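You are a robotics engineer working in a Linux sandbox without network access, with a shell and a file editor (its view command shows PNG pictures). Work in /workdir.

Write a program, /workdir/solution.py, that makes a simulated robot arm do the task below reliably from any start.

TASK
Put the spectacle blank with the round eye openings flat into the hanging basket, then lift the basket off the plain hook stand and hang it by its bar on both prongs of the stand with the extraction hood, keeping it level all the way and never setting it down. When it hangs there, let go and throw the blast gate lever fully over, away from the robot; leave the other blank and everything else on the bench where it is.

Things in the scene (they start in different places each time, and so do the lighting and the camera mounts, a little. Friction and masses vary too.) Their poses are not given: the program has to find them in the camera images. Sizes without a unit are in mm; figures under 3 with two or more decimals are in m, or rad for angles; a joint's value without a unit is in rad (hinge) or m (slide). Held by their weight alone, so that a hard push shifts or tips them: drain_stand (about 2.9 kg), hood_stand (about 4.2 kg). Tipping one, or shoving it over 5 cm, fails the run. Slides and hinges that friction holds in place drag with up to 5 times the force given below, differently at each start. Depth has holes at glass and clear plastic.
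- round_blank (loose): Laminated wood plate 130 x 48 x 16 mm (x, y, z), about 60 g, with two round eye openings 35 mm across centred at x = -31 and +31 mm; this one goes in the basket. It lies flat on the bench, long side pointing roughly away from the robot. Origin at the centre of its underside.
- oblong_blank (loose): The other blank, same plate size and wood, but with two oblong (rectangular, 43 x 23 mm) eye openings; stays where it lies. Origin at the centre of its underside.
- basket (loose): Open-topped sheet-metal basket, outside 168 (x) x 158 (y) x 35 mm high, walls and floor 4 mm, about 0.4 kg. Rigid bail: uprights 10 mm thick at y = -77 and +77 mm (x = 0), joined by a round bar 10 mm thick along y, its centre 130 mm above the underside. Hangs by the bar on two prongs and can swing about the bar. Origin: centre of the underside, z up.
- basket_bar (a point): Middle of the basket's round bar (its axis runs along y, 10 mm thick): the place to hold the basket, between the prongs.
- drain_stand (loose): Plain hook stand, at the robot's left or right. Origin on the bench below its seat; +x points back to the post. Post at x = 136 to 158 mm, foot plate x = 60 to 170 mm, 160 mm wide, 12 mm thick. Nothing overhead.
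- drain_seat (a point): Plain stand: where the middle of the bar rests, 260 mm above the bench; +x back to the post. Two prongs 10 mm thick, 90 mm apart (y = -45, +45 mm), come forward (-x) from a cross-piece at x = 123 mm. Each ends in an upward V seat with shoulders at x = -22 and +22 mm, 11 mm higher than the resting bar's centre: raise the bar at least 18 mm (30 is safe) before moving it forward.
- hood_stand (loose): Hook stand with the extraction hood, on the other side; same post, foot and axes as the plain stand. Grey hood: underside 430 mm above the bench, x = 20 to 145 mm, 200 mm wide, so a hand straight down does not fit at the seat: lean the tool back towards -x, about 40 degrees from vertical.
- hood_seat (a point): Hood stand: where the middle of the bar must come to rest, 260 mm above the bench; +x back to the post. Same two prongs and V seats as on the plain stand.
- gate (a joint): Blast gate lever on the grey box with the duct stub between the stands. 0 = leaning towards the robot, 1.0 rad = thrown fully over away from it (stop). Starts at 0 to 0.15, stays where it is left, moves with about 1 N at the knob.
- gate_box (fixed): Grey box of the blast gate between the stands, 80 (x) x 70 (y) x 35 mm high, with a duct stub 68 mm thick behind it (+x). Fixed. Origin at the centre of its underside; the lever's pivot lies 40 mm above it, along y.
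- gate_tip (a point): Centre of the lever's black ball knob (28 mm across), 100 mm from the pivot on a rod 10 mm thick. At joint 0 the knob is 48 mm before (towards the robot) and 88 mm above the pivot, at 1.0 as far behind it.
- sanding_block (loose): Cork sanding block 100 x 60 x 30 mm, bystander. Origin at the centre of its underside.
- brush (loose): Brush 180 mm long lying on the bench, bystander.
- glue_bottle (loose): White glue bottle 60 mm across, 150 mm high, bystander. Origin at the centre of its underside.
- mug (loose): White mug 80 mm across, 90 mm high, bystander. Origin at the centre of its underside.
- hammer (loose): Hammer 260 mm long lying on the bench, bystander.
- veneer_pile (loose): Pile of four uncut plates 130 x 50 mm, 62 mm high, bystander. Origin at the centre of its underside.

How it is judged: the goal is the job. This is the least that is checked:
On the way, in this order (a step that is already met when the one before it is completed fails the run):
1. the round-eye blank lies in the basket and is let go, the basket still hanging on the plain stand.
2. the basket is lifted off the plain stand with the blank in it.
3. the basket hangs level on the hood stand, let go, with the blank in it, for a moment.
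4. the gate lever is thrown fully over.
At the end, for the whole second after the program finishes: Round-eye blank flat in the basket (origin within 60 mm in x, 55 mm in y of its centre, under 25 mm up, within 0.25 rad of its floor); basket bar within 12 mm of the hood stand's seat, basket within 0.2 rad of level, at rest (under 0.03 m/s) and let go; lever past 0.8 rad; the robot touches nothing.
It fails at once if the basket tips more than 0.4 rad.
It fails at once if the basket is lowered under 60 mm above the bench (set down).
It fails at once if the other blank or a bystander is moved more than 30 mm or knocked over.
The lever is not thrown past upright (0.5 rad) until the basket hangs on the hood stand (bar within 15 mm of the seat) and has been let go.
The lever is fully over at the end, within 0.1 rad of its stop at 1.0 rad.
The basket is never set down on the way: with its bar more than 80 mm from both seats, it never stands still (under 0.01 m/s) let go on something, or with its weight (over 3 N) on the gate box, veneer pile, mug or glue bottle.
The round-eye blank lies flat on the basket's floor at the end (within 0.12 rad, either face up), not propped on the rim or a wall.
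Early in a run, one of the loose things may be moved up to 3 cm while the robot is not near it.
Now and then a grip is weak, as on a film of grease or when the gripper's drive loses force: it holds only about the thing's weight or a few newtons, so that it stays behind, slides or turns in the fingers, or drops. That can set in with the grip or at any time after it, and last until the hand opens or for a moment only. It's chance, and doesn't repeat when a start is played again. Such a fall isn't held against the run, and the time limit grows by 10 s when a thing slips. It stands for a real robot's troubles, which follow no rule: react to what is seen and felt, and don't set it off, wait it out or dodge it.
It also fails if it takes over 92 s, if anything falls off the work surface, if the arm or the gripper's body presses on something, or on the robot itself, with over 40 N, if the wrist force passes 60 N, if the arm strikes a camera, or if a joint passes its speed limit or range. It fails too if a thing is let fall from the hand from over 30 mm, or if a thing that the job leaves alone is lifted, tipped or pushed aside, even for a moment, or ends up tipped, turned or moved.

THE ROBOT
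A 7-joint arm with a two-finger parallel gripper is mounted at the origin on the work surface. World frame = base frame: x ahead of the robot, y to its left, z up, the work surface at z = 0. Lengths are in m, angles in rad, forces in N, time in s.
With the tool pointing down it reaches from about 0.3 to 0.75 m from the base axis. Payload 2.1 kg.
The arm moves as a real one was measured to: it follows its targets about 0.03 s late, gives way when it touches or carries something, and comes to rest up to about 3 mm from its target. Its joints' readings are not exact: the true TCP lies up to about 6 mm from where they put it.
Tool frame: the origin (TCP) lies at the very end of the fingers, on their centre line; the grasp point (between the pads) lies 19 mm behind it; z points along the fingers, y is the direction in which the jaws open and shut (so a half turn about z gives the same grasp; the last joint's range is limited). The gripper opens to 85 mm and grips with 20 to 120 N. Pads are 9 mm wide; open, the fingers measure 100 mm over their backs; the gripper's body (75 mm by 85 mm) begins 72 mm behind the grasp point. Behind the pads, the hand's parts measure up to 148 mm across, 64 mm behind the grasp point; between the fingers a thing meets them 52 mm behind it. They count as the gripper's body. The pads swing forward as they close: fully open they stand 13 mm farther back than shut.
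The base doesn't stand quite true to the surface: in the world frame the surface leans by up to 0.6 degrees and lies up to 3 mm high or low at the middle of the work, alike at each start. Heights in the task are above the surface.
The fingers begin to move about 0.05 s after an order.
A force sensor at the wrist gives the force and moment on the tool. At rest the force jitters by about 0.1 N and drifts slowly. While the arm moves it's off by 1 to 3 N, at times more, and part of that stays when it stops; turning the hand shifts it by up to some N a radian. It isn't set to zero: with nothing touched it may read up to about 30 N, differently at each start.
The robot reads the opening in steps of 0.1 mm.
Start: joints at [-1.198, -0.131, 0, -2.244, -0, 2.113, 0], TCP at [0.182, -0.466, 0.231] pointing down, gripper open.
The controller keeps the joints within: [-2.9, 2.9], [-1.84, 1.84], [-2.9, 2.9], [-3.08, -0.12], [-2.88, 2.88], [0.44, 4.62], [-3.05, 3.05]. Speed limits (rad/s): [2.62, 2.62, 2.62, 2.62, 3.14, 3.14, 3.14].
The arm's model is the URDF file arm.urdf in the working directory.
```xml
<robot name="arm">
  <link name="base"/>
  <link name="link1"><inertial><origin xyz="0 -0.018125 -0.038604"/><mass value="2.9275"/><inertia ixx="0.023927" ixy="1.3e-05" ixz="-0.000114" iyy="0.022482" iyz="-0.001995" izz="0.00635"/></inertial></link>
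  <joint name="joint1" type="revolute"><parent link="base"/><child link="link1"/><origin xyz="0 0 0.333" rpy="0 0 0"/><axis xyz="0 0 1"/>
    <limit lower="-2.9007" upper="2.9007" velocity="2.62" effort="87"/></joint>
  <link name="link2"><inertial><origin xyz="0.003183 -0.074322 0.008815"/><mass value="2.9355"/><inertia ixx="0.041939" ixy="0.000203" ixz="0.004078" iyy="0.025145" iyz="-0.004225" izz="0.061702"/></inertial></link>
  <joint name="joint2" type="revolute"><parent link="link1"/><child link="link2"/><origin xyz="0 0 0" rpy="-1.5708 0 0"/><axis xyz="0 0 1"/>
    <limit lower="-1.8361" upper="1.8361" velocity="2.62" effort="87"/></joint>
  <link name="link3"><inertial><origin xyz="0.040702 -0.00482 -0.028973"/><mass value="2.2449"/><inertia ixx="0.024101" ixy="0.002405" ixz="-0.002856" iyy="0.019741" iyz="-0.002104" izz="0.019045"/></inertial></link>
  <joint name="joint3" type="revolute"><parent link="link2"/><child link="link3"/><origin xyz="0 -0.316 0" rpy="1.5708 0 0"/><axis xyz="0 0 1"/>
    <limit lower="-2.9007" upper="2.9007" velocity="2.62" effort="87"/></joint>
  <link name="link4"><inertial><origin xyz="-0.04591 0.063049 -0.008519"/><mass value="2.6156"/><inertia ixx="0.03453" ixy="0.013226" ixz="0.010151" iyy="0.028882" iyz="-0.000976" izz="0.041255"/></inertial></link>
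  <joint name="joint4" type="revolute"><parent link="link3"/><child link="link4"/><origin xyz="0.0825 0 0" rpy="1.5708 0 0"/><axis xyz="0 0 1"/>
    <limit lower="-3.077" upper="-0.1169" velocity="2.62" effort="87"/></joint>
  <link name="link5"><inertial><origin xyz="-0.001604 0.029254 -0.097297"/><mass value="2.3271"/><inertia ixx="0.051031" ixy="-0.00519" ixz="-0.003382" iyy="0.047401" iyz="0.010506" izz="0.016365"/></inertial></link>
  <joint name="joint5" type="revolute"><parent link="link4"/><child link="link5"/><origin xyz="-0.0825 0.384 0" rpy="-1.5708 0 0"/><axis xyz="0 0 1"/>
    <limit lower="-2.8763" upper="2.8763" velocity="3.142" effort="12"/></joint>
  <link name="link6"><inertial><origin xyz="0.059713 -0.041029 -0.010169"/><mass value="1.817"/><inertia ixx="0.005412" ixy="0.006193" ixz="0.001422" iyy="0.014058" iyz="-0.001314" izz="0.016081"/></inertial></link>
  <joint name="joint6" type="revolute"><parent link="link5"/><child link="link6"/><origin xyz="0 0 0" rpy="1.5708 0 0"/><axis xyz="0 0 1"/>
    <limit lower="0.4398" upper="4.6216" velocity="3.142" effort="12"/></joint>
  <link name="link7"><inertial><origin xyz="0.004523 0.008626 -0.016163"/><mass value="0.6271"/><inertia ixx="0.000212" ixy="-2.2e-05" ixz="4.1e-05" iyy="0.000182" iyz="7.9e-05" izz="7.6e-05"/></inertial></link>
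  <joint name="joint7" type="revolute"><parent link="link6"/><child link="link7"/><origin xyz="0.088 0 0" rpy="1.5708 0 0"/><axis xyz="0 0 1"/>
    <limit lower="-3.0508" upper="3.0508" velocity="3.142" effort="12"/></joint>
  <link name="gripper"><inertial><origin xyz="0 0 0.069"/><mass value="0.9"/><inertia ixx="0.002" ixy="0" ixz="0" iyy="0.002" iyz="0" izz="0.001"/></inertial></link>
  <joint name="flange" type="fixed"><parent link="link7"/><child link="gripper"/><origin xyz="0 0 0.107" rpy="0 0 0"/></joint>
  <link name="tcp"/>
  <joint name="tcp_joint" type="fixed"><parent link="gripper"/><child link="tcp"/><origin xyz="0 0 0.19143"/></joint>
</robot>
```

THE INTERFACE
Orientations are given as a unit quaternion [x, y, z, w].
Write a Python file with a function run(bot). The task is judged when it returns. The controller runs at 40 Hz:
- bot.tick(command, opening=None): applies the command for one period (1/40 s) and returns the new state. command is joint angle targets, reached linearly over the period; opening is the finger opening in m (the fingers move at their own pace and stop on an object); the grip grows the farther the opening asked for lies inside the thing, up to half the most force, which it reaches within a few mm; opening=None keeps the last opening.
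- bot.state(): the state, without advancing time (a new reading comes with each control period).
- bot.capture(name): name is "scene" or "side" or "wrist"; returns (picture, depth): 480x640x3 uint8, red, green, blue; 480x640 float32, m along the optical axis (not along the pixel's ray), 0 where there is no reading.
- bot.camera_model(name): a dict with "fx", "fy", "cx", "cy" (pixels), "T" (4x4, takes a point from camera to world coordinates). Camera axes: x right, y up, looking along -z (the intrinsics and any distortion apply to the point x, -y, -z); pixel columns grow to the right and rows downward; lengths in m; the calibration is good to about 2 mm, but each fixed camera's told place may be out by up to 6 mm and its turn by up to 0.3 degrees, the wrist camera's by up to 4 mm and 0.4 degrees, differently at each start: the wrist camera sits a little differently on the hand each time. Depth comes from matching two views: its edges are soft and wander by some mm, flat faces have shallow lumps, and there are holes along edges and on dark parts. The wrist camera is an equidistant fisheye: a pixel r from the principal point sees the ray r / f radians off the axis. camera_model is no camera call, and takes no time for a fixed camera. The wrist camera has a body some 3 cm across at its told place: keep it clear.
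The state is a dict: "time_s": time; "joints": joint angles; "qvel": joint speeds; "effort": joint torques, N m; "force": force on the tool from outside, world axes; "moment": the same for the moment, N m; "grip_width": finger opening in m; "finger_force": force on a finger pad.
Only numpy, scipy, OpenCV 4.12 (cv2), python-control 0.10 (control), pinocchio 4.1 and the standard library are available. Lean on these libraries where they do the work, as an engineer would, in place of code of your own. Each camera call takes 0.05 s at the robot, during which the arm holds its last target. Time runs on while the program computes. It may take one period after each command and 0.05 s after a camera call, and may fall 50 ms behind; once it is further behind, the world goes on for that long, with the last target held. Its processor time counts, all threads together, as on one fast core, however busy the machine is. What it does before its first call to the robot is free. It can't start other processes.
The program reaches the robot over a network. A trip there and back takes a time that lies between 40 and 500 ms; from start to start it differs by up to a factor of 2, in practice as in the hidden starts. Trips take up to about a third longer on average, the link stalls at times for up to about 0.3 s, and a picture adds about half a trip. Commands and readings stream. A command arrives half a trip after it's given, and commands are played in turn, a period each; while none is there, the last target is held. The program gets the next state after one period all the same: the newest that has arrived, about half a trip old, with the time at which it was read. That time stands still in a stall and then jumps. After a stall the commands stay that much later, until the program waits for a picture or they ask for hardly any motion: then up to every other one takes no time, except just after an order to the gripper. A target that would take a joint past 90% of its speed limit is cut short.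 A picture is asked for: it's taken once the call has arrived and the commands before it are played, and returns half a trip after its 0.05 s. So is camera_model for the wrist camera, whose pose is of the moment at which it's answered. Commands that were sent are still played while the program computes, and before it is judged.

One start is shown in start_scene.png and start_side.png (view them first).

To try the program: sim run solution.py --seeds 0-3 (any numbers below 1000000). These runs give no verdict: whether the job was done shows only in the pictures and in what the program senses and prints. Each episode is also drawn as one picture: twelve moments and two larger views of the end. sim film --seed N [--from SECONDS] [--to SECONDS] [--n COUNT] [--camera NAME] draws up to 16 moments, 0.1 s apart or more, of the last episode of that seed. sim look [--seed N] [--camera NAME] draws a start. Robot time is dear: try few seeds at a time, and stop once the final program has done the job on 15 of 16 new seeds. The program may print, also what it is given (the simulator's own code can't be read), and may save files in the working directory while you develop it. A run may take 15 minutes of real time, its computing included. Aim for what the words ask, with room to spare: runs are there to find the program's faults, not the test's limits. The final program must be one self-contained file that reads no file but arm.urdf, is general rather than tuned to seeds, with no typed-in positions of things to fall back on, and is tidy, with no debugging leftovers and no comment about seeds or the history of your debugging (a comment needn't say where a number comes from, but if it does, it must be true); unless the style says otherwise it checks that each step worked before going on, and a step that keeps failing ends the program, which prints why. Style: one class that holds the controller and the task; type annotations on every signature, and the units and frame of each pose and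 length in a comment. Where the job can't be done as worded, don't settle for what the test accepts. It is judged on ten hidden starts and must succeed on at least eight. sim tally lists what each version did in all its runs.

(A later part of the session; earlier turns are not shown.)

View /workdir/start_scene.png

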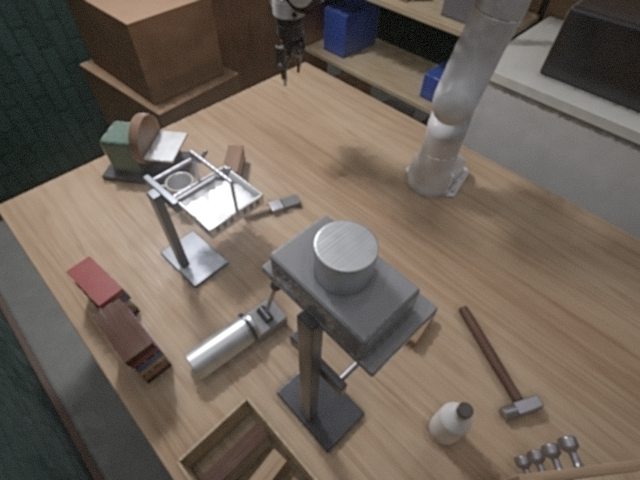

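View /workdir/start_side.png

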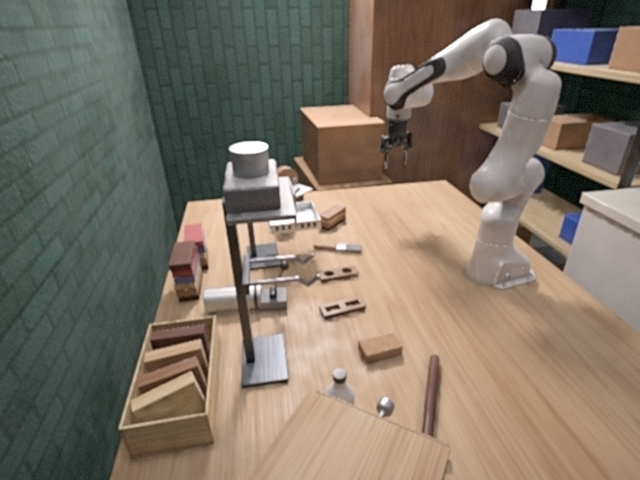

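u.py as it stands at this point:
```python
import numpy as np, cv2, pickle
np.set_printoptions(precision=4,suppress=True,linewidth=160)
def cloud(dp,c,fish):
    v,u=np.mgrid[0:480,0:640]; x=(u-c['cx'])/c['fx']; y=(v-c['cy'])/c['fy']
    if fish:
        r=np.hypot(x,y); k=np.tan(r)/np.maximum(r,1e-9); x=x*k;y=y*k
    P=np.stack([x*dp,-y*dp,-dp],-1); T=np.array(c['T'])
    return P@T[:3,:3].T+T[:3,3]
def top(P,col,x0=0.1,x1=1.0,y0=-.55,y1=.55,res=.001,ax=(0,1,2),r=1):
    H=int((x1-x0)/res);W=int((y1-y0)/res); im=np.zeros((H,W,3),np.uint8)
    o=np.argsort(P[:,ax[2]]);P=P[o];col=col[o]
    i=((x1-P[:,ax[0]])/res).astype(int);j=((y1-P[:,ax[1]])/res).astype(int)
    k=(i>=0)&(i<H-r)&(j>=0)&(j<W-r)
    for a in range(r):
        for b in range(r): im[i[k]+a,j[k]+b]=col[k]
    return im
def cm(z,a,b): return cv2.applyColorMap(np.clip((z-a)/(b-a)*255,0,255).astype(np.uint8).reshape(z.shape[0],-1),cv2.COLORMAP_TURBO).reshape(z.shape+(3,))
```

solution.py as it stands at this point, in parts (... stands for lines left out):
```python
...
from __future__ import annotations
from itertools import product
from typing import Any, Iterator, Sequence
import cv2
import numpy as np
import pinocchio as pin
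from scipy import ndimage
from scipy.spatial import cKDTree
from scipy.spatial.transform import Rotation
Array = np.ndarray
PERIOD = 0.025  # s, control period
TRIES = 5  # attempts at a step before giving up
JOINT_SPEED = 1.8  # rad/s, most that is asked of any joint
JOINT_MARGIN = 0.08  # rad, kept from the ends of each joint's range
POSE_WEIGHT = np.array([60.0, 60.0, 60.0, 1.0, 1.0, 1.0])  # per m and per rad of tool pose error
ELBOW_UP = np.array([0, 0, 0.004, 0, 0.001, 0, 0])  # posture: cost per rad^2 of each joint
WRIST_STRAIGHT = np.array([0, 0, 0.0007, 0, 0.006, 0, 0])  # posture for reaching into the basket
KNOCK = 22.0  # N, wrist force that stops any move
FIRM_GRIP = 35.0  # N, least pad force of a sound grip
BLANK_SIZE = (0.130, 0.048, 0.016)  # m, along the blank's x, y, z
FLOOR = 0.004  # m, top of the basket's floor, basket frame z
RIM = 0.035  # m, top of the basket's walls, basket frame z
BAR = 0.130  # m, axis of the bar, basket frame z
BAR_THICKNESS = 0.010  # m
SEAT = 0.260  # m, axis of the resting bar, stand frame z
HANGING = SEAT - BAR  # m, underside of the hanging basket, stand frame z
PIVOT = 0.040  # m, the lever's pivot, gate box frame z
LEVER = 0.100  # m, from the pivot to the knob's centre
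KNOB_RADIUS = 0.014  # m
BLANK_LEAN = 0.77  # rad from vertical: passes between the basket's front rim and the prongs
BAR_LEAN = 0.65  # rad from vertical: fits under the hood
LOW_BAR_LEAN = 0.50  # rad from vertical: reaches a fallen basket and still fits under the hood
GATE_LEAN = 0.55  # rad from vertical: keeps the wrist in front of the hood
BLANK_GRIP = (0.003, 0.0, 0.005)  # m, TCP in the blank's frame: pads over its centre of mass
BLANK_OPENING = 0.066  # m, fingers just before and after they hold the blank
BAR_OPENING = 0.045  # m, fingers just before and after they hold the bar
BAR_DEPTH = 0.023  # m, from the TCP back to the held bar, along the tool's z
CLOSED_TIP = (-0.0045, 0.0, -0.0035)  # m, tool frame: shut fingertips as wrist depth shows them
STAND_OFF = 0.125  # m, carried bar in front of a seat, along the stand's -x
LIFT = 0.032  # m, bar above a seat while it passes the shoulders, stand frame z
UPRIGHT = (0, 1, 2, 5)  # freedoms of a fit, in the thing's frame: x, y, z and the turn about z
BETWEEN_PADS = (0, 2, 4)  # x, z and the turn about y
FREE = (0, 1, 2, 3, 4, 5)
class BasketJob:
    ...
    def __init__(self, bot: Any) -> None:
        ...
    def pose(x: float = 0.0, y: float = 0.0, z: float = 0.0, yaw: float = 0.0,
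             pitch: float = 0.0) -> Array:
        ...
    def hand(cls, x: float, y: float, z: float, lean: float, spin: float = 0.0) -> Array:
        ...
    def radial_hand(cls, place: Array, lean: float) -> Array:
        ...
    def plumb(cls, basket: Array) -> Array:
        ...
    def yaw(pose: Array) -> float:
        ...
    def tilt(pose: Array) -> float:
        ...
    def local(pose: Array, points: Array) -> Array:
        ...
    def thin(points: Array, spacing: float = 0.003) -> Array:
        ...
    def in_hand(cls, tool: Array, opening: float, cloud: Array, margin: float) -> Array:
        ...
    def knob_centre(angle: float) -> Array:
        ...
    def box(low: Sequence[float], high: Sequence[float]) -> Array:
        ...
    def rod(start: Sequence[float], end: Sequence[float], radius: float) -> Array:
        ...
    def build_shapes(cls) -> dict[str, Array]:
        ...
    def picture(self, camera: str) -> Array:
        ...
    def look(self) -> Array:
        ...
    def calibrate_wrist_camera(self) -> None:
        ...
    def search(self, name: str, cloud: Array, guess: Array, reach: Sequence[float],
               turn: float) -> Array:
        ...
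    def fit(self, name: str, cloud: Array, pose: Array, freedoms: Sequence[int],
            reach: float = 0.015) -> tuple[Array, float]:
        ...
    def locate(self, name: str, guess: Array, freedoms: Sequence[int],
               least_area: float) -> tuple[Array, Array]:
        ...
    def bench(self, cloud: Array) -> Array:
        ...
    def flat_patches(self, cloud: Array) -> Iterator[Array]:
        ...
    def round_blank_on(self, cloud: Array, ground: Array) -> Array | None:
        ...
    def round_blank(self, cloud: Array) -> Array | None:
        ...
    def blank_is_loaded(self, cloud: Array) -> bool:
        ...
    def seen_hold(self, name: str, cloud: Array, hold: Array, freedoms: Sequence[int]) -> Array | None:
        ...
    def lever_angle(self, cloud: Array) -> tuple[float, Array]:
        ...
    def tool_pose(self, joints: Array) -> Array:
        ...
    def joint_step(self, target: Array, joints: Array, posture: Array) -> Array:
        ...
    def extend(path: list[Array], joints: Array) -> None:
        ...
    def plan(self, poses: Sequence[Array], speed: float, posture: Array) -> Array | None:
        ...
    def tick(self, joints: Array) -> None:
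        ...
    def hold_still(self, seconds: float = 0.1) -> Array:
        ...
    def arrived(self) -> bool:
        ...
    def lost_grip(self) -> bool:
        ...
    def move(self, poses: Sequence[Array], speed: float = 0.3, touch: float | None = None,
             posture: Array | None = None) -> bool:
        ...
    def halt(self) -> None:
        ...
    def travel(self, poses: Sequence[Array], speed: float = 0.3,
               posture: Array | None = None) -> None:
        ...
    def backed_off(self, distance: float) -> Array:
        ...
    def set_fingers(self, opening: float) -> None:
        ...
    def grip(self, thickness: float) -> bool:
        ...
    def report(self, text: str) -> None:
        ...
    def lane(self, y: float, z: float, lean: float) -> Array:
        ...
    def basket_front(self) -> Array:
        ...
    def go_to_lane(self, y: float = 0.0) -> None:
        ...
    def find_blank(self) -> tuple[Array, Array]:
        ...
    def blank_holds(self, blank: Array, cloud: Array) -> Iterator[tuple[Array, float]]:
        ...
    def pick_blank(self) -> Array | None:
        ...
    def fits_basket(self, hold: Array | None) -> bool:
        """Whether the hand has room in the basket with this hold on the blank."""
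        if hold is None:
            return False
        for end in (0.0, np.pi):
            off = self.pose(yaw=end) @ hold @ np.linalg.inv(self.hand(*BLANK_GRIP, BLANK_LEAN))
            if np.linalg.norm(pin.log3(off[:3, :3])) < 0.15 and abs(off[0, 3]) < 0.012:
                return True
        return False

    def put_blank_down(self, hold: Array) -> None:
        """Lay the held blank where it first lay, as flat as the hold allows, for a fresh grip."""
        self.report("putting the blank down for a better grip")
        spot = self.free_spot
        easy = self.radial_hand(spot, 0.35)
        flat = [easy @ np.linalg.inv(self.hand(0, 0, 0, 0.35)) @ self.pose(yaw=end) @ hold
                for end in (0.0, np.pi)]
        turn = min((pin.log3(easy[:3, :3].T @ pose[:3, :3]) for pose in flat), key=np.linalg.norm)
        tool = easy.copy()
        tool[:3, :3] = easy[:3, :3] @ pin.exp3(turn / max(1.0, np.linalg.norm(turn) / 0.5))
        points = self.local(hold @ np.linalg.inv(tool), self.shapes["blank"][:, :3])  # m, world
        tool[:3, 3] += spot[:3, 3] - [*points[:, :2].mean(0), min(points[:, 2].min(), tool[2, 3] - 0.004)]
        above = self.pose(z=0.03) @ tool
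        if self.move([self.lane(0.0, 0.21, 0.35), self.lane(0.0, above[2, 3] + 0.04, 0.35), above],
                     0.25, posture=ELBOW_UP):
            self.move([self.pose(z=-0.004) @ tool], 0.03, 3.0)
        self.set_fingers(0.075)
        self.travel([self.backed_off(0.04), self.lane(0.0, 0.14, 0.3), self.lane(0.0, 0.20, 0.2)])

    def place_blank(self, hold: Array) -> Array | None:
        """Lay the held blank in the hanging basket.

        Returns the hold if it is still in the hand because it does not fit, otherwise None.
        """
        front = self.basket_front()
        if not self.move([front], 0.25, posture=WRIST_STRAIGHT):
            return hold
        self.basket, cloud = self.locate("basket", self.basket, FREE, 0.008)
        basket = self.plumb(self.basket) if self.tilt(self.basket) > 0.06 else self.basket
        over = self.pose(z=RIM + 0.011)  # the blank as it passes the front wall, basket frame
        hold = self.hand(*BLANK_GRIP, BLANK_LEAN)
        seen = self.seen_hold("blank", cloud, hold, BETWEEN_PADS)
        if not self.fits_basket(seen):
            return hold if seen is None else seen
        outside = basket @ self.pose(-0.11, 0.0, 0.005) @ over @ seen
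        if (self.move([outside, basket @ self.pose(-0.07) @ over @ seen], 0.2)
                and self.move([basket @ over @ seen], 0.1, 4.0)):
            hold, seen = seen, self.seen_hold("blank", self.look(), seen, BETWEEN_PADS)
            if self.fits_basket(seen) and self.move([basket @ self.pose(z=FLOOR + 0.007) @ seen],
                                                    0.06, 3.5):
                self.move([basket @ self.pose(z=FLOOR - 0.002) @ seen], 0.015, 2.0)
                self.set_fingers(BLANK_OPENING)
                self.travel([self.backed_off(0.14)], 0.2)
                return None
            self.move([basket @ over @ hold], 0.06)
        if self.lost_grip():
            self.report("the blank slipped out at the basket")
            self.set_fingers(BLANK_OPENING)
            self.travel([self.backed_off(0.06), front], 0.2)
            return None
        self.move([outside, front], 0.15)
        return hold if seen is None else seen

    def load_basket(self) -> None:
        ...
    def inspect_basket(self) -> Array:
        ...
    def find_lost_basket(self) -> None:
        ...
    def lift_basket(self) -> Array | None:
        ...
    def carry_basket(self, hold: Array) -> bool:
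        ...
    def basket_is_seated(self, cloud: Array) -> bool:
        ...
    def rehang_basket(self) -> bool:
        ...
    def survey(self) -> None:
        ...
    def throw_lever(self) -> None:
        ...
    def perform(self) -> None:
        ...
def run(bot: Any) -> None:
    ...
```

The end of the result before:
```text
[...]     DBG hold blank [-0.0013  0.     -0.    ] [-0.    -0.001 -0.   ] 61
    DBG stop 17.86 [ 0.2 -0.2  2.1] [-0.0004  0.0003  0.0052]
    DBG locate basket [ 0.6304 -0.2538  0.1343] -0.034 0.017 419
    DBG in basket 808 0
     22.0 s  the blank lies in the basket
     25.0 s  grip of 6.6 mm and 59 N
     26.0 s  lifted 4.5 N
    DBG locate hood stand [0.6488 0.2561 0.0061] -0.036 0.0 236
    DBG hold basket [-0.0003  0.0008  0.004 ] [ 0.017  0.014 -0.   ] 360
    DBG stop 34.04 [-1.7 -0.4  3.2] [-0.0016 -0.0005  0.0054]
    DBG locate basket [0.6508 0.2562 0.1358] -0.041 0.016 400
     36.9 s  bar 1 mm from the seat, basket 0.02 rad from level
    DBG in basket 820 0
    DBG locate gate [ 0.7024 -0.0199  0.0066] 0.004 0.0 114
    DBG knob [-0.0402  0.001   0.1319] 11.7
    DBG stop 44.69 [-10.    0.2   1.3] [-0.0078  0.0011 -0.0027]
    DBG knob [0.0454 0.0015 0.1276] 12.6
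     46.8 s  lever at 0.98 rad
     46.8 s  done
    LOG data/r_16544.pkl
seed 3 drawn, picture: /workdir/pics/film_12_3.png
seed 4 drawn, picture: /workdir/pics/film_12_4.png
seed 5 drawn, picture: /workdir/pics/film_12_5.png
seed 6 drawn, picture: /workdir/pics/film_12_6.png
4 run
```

```bash
cd /workdir; python3 - <<'E'
s=open('solution.py').read()
a=s.index("        for end in (0.0, np.pi):\n            off = self.pose");b=s.index("    def put_blank_down")
s=s[:a]+'''        off = hold @ np.linalg.inv(self.hand(*BLANK_GRIP, BLANK_LEAN))  # blank frame
        return bool(np.linalg.norm(pin.log3(off[:3, :3])) < 0.15 and abs(off[0, 3]) < 0.012)

'''+s[b:]
s=s.replace("        hold = self.hand(*BLANK_GRIP, BLANK_LEAN)\n        seen =","        seen =")
open('solution.py','w').write(s)
w=open('wrap.txt').read()
w=w.replace("        st=s.b.tick(q,o);","""        t=s.b.state()['time_s']
        if s.J and s.J.held_width>0:
            k='blank' if s.J.held_width>.02 else 'basket'
            if k in INJ:
                t0=s.t0.setdefault(k,t)
                if t0+INJ[k]<t<t0+INJ[k]+.4:
                    o=s.J.held_width+(.012 if k=='blank' else .03)
                    if k+'p' not in s.t0: s.t0[k+'p']=1; print('INJECT',k,round(t,2),s.J.tool_pose(q)[:3,3])
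        st=s.b.tick(q,o);""").replace("s.M={}","s.M={}; s.J=None; s.t0={}").replace("J=BasketJob(L)","J=BasketJob(L); L.J=J")
open('wrap.txt','w').write(w)
E
cat > inj.sh <<'E'
#!/bin/bash
(cat solution.py wrap.txt; echo "INJ=$2") > dev_$1.py; sim run dev_$1.py --seeds $1; rm dev_$1.py
E
chmod +x inj.sh; ./inj.sh 3 "{'basket':3.0}" > o1; ./inj.sh 4 "{'blank':2.3}" > o2; cat o1 o2
```

```text
seed 3: ran (53.59 s, 1.33 s of it while the program computed)
  peaks (forces smoothed over 0.04 s; joint_speed as a share of its limit): {'wrist_N': 12.74, 'joint_speed': 0.63}
  printed:
    DBG [(array([0.606, 0.24 , 0.   ]), -0.0), (array([ 0.606, -0.252,  0.   ]), -0.06), (array([0.66 , 0.036, 0.   ]), -0.12)]
    DBG [136.  50.] 333 102
    DBG [133.  50.] 753 85
    DBG blank [0.5116 0.096  0.0033] 0.289 0.022
    DBG cand 0.77 0.0 0 0.1 0
      7.5 s  grip of 44.9 mm and 63 N
    DBG locate basket [0.6072 0.2474 0.1349] 0.036 0.022 174
    DBG hold blank [0.0018 0.     0.0015] [0.    0.003 0.   ] 55
    DBG hold blank [-0.0013  0.     -0.0002] [0.    0.006 0.   ] 58
    DBG stop 15.94 [ 0.1 -0.3  2.4] [-0.0007 -0.0004  0.0031]
    DBG locate basket [0.6068 0.2439 0.1343] 0.037 0.009 432
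    DBG in basket 891 0
     20.0 s  the blank lies in the basket
     23.0 s  grip of 6.7 mm and 59 N
     24.0 s  lifted 4.3 N
    INJECT basket 26.06 [0.4953 0.0466 0.2853]
    DBG stop 26.78 [ 0.3  0.5 -0.4] [-0.0013  0.1804  0.0015]
     27.3 s  no hold on the basket
    DBG lost [0.482 0.001 0.003] [(array([ 0.485, -0.005,  0.013]), 0.13, 440), (array([ 0.485, -0.007,  0.013]), 0.14, 439), (array([ 0.485, -0.004,  0.012]), 0.14, 438), (array([ 0.485, -0.005,  0.013]), 0.13, 440), (array([ 0.485, -0.005,  0.012]), 0.14, 432)]
     32.8 s  grip of 6.6 mm and 59 N
     34.4 s  lifted 4.5 N
    DBG locate hood stand [ 0.6087 -0.259   0.0049] -0.09 0.0 223
    DBG hold basket [ 0.002  -0.0056  0.0032] [-0.    -0.004  0.001] 412
    DBG stop 40.84 [-2.1  0.6  3. ] [-0.0019  0.0003  0.0063]
    DBG locate basket [ 0.6074 -0.2627  0.1337] -0.096 0.008 416
     43.6 s  bar 3 mm from the seat, basket 0.01 rad from level
    DBG in basket 823 1
    DBG locate gate [0.6776 0.0319 0.0053] -0.065 0.0 110
    DBG knob [-0.0387 -0.0002  0.133 ] 10.5
    DBG stop 50.13 [-10.4   0.2   1.9] [-0.0074 -0.     -0.003 ]
    DBG knob [0.0455 0.0001 0.1284] 12.4
     52.1 s  lever at 0.98 rad
     52.1 s  done
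    LOG data/r_95867.pkl
seed 3 drawn, picture: /workdir/pics/film_13_3.png
1 run
seed 4: ran (54.63 s, 0.88 s of it while the program computed)
  peaks (forces smoothed over 0.04 s; joint_speed as a share of its limit): {'wrist_N': 9.68, 'joint_speed': 0.55}
  printed:
    DBG [(array([ 0.642, -0.246,  0.   ]), -0.12), (array([0.63 , 0.234, 0.   ]), -0.06), (array([0.69 , 0.024, 0.   ]), -0.12)]
    DBG [131.  51.] 185 410
    DBG [ 50. 133.] 401 60
    DBG [134.  52.] 341 622
    DBG [ 48. 133.] 654 181
    DBG blank [ 0.5454 -0.0641  0.0021] -0.069 0.022
    DBG cand 0.77 0.0 0 0.05 1
      7.3 s  grip of 45.1 mm and 64 N
    INJECT blank 9.65 [ 0.4898 -0.0913  0.2338]
    DBG stop 10.28 [-0.3 -0.9 -0.3] [-0.0004  0.0124 -0.0034]
     10.8 s  the blank slipped out
    DBG [132.  53.] 95 221
    DBG [ 43. 130.] 304 202
    DBG [132.  49.] 1098 138
    DBG blank [ 0.4752 -0.1519 -0.0002] 0.007 0.019
    DBG cand 0.77 0.0 0 0.32 1
     16.5 s  grip of 45.3 mm and 63 N
    DBG locate basket [ 0.6525 -0.2429  0.1362] -0.12 0.027 160
    DBG hold blank [-0.     -0.      0.0007] [-0.     0.005 -0.   ] 52
    DBG hold blank [-0.0017 -0.      0.    ] [-0.    -0.001 -0.   ] 59
    DBG stop 25.12 [-0.2 -0.   2.4] [-0.0004  0.0006  0.0029]
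    DBG locate basket [ 0.654  -0.2438  0.1354] -0.121 0.022 388
    DBG in basket 835 4
     29.4 s  the blank lies in the basket
     32.3 s  grip of 6.6 mm and 59 N
     33.3 s  lifted 4.4 N
    DBG locate hood stand [0.632  0.2422 0.0056] -0.081 0.0 239
    DBG hold basket [-0.0021  0.0002  0.0031] [ 0.008  0.012 -0.003] 356
    DBG stop 41.38 [-2.1 -0.3  3.6] [-0.0013 -0.0006  0.0049]
    DBG locate basket [0.634  0.2433 0.1362] -0.086 0.011 400
     44.1 s  bar 2 mm from the seat, basket 0.01 rad from level
    DBG in basket 840 0
    DBG locate gate [0.7046 0.0318 0.0048] -0.132 0.0 107
    DBG knob [-0.0438  0.001   0.1303] 11.9
    DBG knob [0.0456 0.0002 0.128 ] 11.5
     53.2 s  lever at 0.98 rad
     53.2 s  done
    LOG data/r_66490.pkl
seed 4 drawn, picture: /workdir/pics/film_14_4.png
1 run
```

View /workdir/pics/film_13_3.png

```bash
cd /workdir; ./inj.sh 5 "{'blank':3.3,'basket':1.5}" > o1; ./inj.sh 6 "{'blank':5.0,'basket':5.0}" > o2;  ./inj.sh 3 "{'blank':4.6,'basket':0.3}" > o3; cat o1 o2 o3
```

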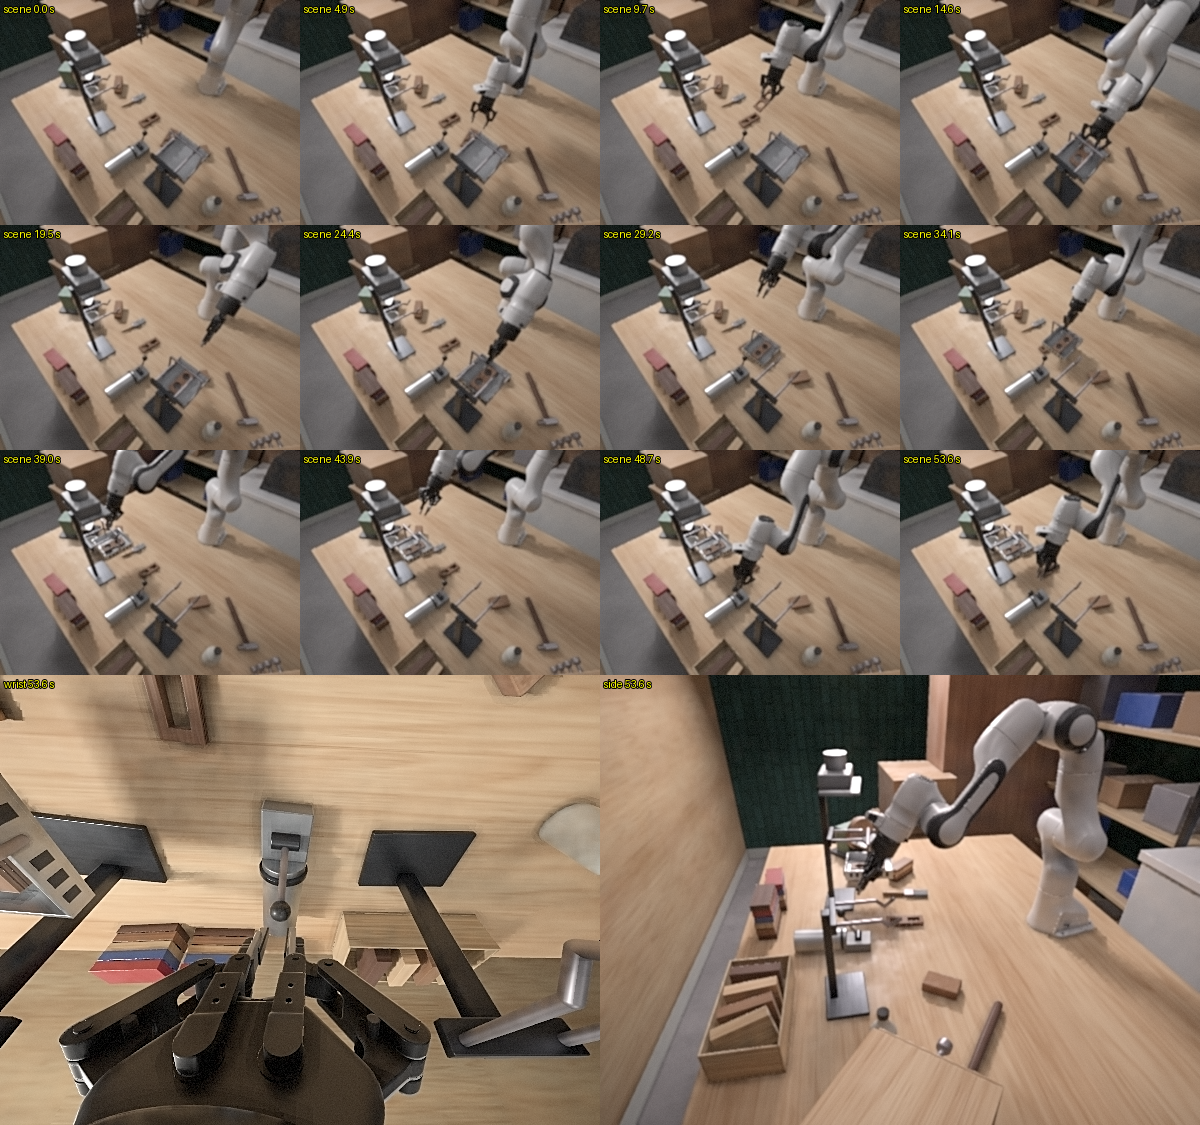

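```text
seed 5: ran (33.49 s, 1.03 s of it while the program computed)
  peaks (forces smoothed over 0.04 s; joint_speed as a share of its limit): {'wrist_N': 14.07, 'joint_speed': 0.52}
  printed:
    DBG [(array([0.606, 0.234, 0.   ]), -0.06), (array([ 0.642, -0.234,  0.   ]), -0.0), (array([ 0.69 , -0.012,  0.   ]), -0.18)]
    DBG [135.  50.] 393 116
    DBG [131.  49.] 713 53
    DBG blank [0.5291 0.1009 0.0032] 0.224 0.02
    DBG cand 0.77 0.0 0 0.04 0
      7.6 s  grip of 44.9 mm and 64 N
    INJECT blank 10.97 [0.4413 0.2439 0.27  ]
    DBG locate basket [0.6039 0.2465 0.1349] -0.05 0.021 437
    DBG hold blank [-0. -0.  0.] [0. 0. 0.] 0
     11.3 s  putting the blank down for a better grip
    DBG stop 11.72 [-0.6  0.4 -0.4] [-0.0912  0.1414  0.2315]
    DBG [ 52. 134.] 161 386
    DBG [ 52. 136.] 189 390
    DBG [ 47. 139.] 258 151
    DBG [ 49. 132.] 96 661
    DBG [ 48. 119.] 337 439
    DBG [ 50. 133.] 175 669
    DBG blank [ 0.5125 -0.0779  0.0026] -0.058 0.286
    DBG cand 0.77 0.0 0 0.09 4
    DBG stop 21.13 [-2.6 -0.3  5.7] [-0.0008  0.0006  0.0045]
     22.6 s  grip of 13.4 mm and 49 N
    DBG [ 48. 132.] 149 671
    DBG [ 49. 132.] 173 657
    DBG [ 48. 132.] 165 672
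    DBG [125.  46.] 148 130
    DBG [ 51. 133.] 129 399
    DBG [ 51. 137.] 275 370
    DBG [ 53. 133.] 104 252
    DBG [ 54. 134.] 156 263
    DBG [ 51. 135.] 173 407
    DBG [ 52. 133.] 183 406
    DBG [ 51. 131.] 67 380
    DBG [ 50. 129.] 48 330
     32.0 s  giving up: the round-eye blank is nowhere to be seen
    LOG data/r_41277.pkl
seed 5 drawn, picture: /workdir/pics/film_15_5.png
1 run
seed 6: ran (48.14 s, 0.98 s of it while the program computed)
  peaks (forces smoothed over 0.04 s; joint_speed as a share of its limit): {'wrist_N': 6.33, 'joint_speed': 0.61}
  printed:
    DBG [(array([ 0.624, -0.246,  0.   ]), -0.0), (array([0.648, 0.246, 0.   ]), -0.0), (array([ 0.69 , -0.024,  0.   ]), -0.0)]
    DBG [ 52. 132.] 169 359
    DBG [133.  51.] 499 126
    DBG [ 52. 132.] 185 601
    DBG [132.  50.] 1112 182
    DBG blank [ 0.4716 -0.1095  0.0029] 0.18 0.021
    DBG cand 0.77 0.0 0 0.41 0
      8.6 s  grip of 44.9 mm and 63 N
    DBG locate basket [ 0.6305 -0.2554  0.1354] -0.037 0.025 127
    DBG hold blank [0.0009 0.     0.0012] [ 0.     0.004 -0.   ] 52
    INJECT blank 13.57 [ 0.4765 -0.2473  0.2491]
    DBG stop 14.25 [ 0.2 -0.4 -0.9] [-0.0154  0.0033  0.0007]
     14.8 s  the blank slipped out at the basket
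    DBG locate basket [ 0.6296 -0.2538  0.1344] -0.037 0.016 512
    DBG in basket 6 0
     18.9 s  the blank does not lie flat in the basket
    DBG [ 50. 133.] 245 22
    DBG [ 50. 132.] 569 83
    DBG blank [ 0.545  -0.2056  0.0043] -0.925 0.02
    DBG cand 0.77 0.0 0 0.56 5
     24.7 s  grip of 44.8 mm and 63 N
    DBG locate basket [ 0.6303 -0.2549  0.1369] -0.041 0.018 155
    DBG hold blank [ 0.002  -0.      0.0025] [-0.    -0.002 -0.   ] 53
    DBG hold blank [-0.0019  0.     -0.0003] [-0.     0.004 -0.   ] 62
    DBG stop 33.75 [-0.5  0.3  1.9] [-0.0006  0.0005  0.0041]
    DBG locate basket [ 0.6294 -0.2536  0.1346] -0.034 0.016 417
    DBG in basket 842 0
     37.7 s  the blank lies in the basket
     40.8 s  grip of 6.6 mm and 59 N
     41.8 s  lifted 4.4 N
    INJECT basket 45.85 [0.5369 0.246  0.2827]
    DBG locate hood stand [0.6481 0.2556 0.0063] -0.037 0.0 236
    DBG hold basket [0.0148 0.0003 0.0098] [-0.156  0.083 -0.203] 9
     46.7 s  giving up: the way of the carried basket is blocked
    LOG data/r_16544.pkl
seed 6 drawn, picture: /workdir/pics/film_16_6.png
1 run
seed 3: ran (80.35 s, 1.62 s of it while the program computed)
  peaks (forces smoothed over 0.04 s; joint_speed as a share of its limit): {'wrist_N': 12.82, 'joint_speed': 0.63}
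  printed:
    DBG [(array([0.606, 0.24 , 0.   ]), -0.0), (array([ 0.606, -0.252,  0.   ]), -0.06), (array([0.66 , 0.036, 0.   ]), -0.12)]
    DBG [135.  51.] 374 68
    DBG [132.  50.] 813 68
    DBG blank [0.5109 0.096  0.0031] 0.294 0.022
    DBG cand 0.77 0.0 0 0.11 0
      7.6 s  grip of 44.9 mm and 63 N
    DBG locate basket [0.607  0.2478 0.1346] 0.034 0.022 182
    DBG hold blank [ 0.0013 -0.      0.0015] [-0.     0.002 -0.   ] 55
    INJECT blank 12.2 [0.5159 0.2443 0.189 ]
    DBG stop 12.87 [-0.1 -0.   0. ] [-0.0701 -0.0023 -0.0023]
     13.2 s  the blank slipped out at the basket
    DBG locate basket [0.6064 0.2443 0.1341] 0.038 0.005 531
    DBG in basket 2 0
     17.2 s  the blank does not lie flat in the basket
    DBG [129.  51.] 287 36
    DBG [131.  53.] 818 278
    DBG blank [0.4897 0.1379 0.0027] 1.16 0.023
    DBG cand 0.15 0.0 0 0.89 0
     23.8 s  grip of 44.5 mm and 63 N
     26.6 s  putting the blank down for a better grip
    DBG stop 29.67 [-3.5 -0.8 10.2] [-0.0018 -0.0002  0.0041]
    DBG [135.  51.] 381 91
    DBG [132.  50.] 881 137
    DBG blank [0.5098 0.0961 0.0031] 0.183 0.022
    DBG cand 0.77 0.0 0 0.0 0
     36.6 s  grip of 44.9 mm and 63 N
    DBG locate basket [0.6067 0.2476 0.1349] 0.034 0.017 179
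    DBG hold blank [ 0.0014 -0.      0.0018] [-0.     0.001 -0.   ] 54
    DBG hold blank [-0.0016  0.     -0.0004] [-0.     0.007 -0.   ] 62
    DBG stop 44.91 [-0.2 -0.3  2.3] [-0.0006 -0.0004  0.0028]
    DBG locate basket [0.6066 0.2444 0.1342] 0.038 0.006 421
    DBG in basket 814 2
     49.0 s  the blank lies in the basket
     52.0 s  grip of 6.7 mm and 59 N
    INJECT basket 52.33 [0.6199 0.2449 0.2604]
     53.0 s  lifted -1.0 N
    DBG stop 53.11 [-4.9 -0.4  1. ] [ 0.1221  0.4909 -0.0051]
     53.5 s  no hold on the basket
    DBG lost [0.611 0.246 0.135] [(array([0.61 , 0.245, 0.134]), 0.0, 442), (array([0.61 , 0.245, 0.134]), 0.0, 446), (array([0.611, 0.246, 0.134]), 0.0, 447), (array([0.61 , 0.245, 0.134]), 0.0, 442), (array([0.61 , 0.245, 0.134]), 0.0, 432)]
     58.2 s  grip of 6.7 mm and 59 N
     59.3 s  lifted 4.8 N
    DBG locate hood stand [ 0.6086 -0.2586  0.0047] -0.097 0.0 254
    DBG hold basket [ 0.0002 -0.0012  0.0032] [0.002 0.009 0.002] 372
    DBG stop 67.11 [-2.2  0.3  2.7] [-0.0016  0.001   0.006 ]
    DBG locate basket [ 0.6079 -0.2619  0.1334] -0.095 0.012 406
     70.1 s  bar 2 mm from the seat, basket 0.01 rad from level
    DBG in basket 831 1
    DBG locate gate [0.6777 0.0317 0.0053] -0.067 0.0 110
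    DBG knob [-0.0385 -0.0002  0.1333] 10.6
    DBG stop 76.94 [-9.8  0.7  2.2] [-0.0075  0.0001 -0.0031]
    DBG knob [ 0.0453 -0.0003  0.1281] 12.6
     78.9 s  lever at 0.98 rad
     78.9 s  done
    LOG data/r_95867.pkl
seed 3 drawn, picture: /workdir/pics/film_17_3.png
1 run
```

```bash
cd /workdir; cp data/r_41277.pkl data/drop5.pkl; cat > sv.py <<'E'
from u import *
import sys
S,C,M,mount=pickle.load(open(sys.argv[1],'rb'));I=[]
for i,(n,im,dp,s) in enumerate(C):
    if i>=int(sys.argv[2]) and i<int(sys.argv[2])+9:
        im=im[...,::-1].copy();cv2.putText(im,'%d %.1f'%(i,s['time_s']),(10,30),0,1,(0,255,255),2);I.append(im)
while len(I)%3: I.append(I[0]*0)
cv2.imwrite('m.png',np.vstack([np.hstack(I[i:i+3]) for i in range(0,len(I),3)]))
E
python3 sv.py data/drop5.pkl 5
```

View /workdir/m.png

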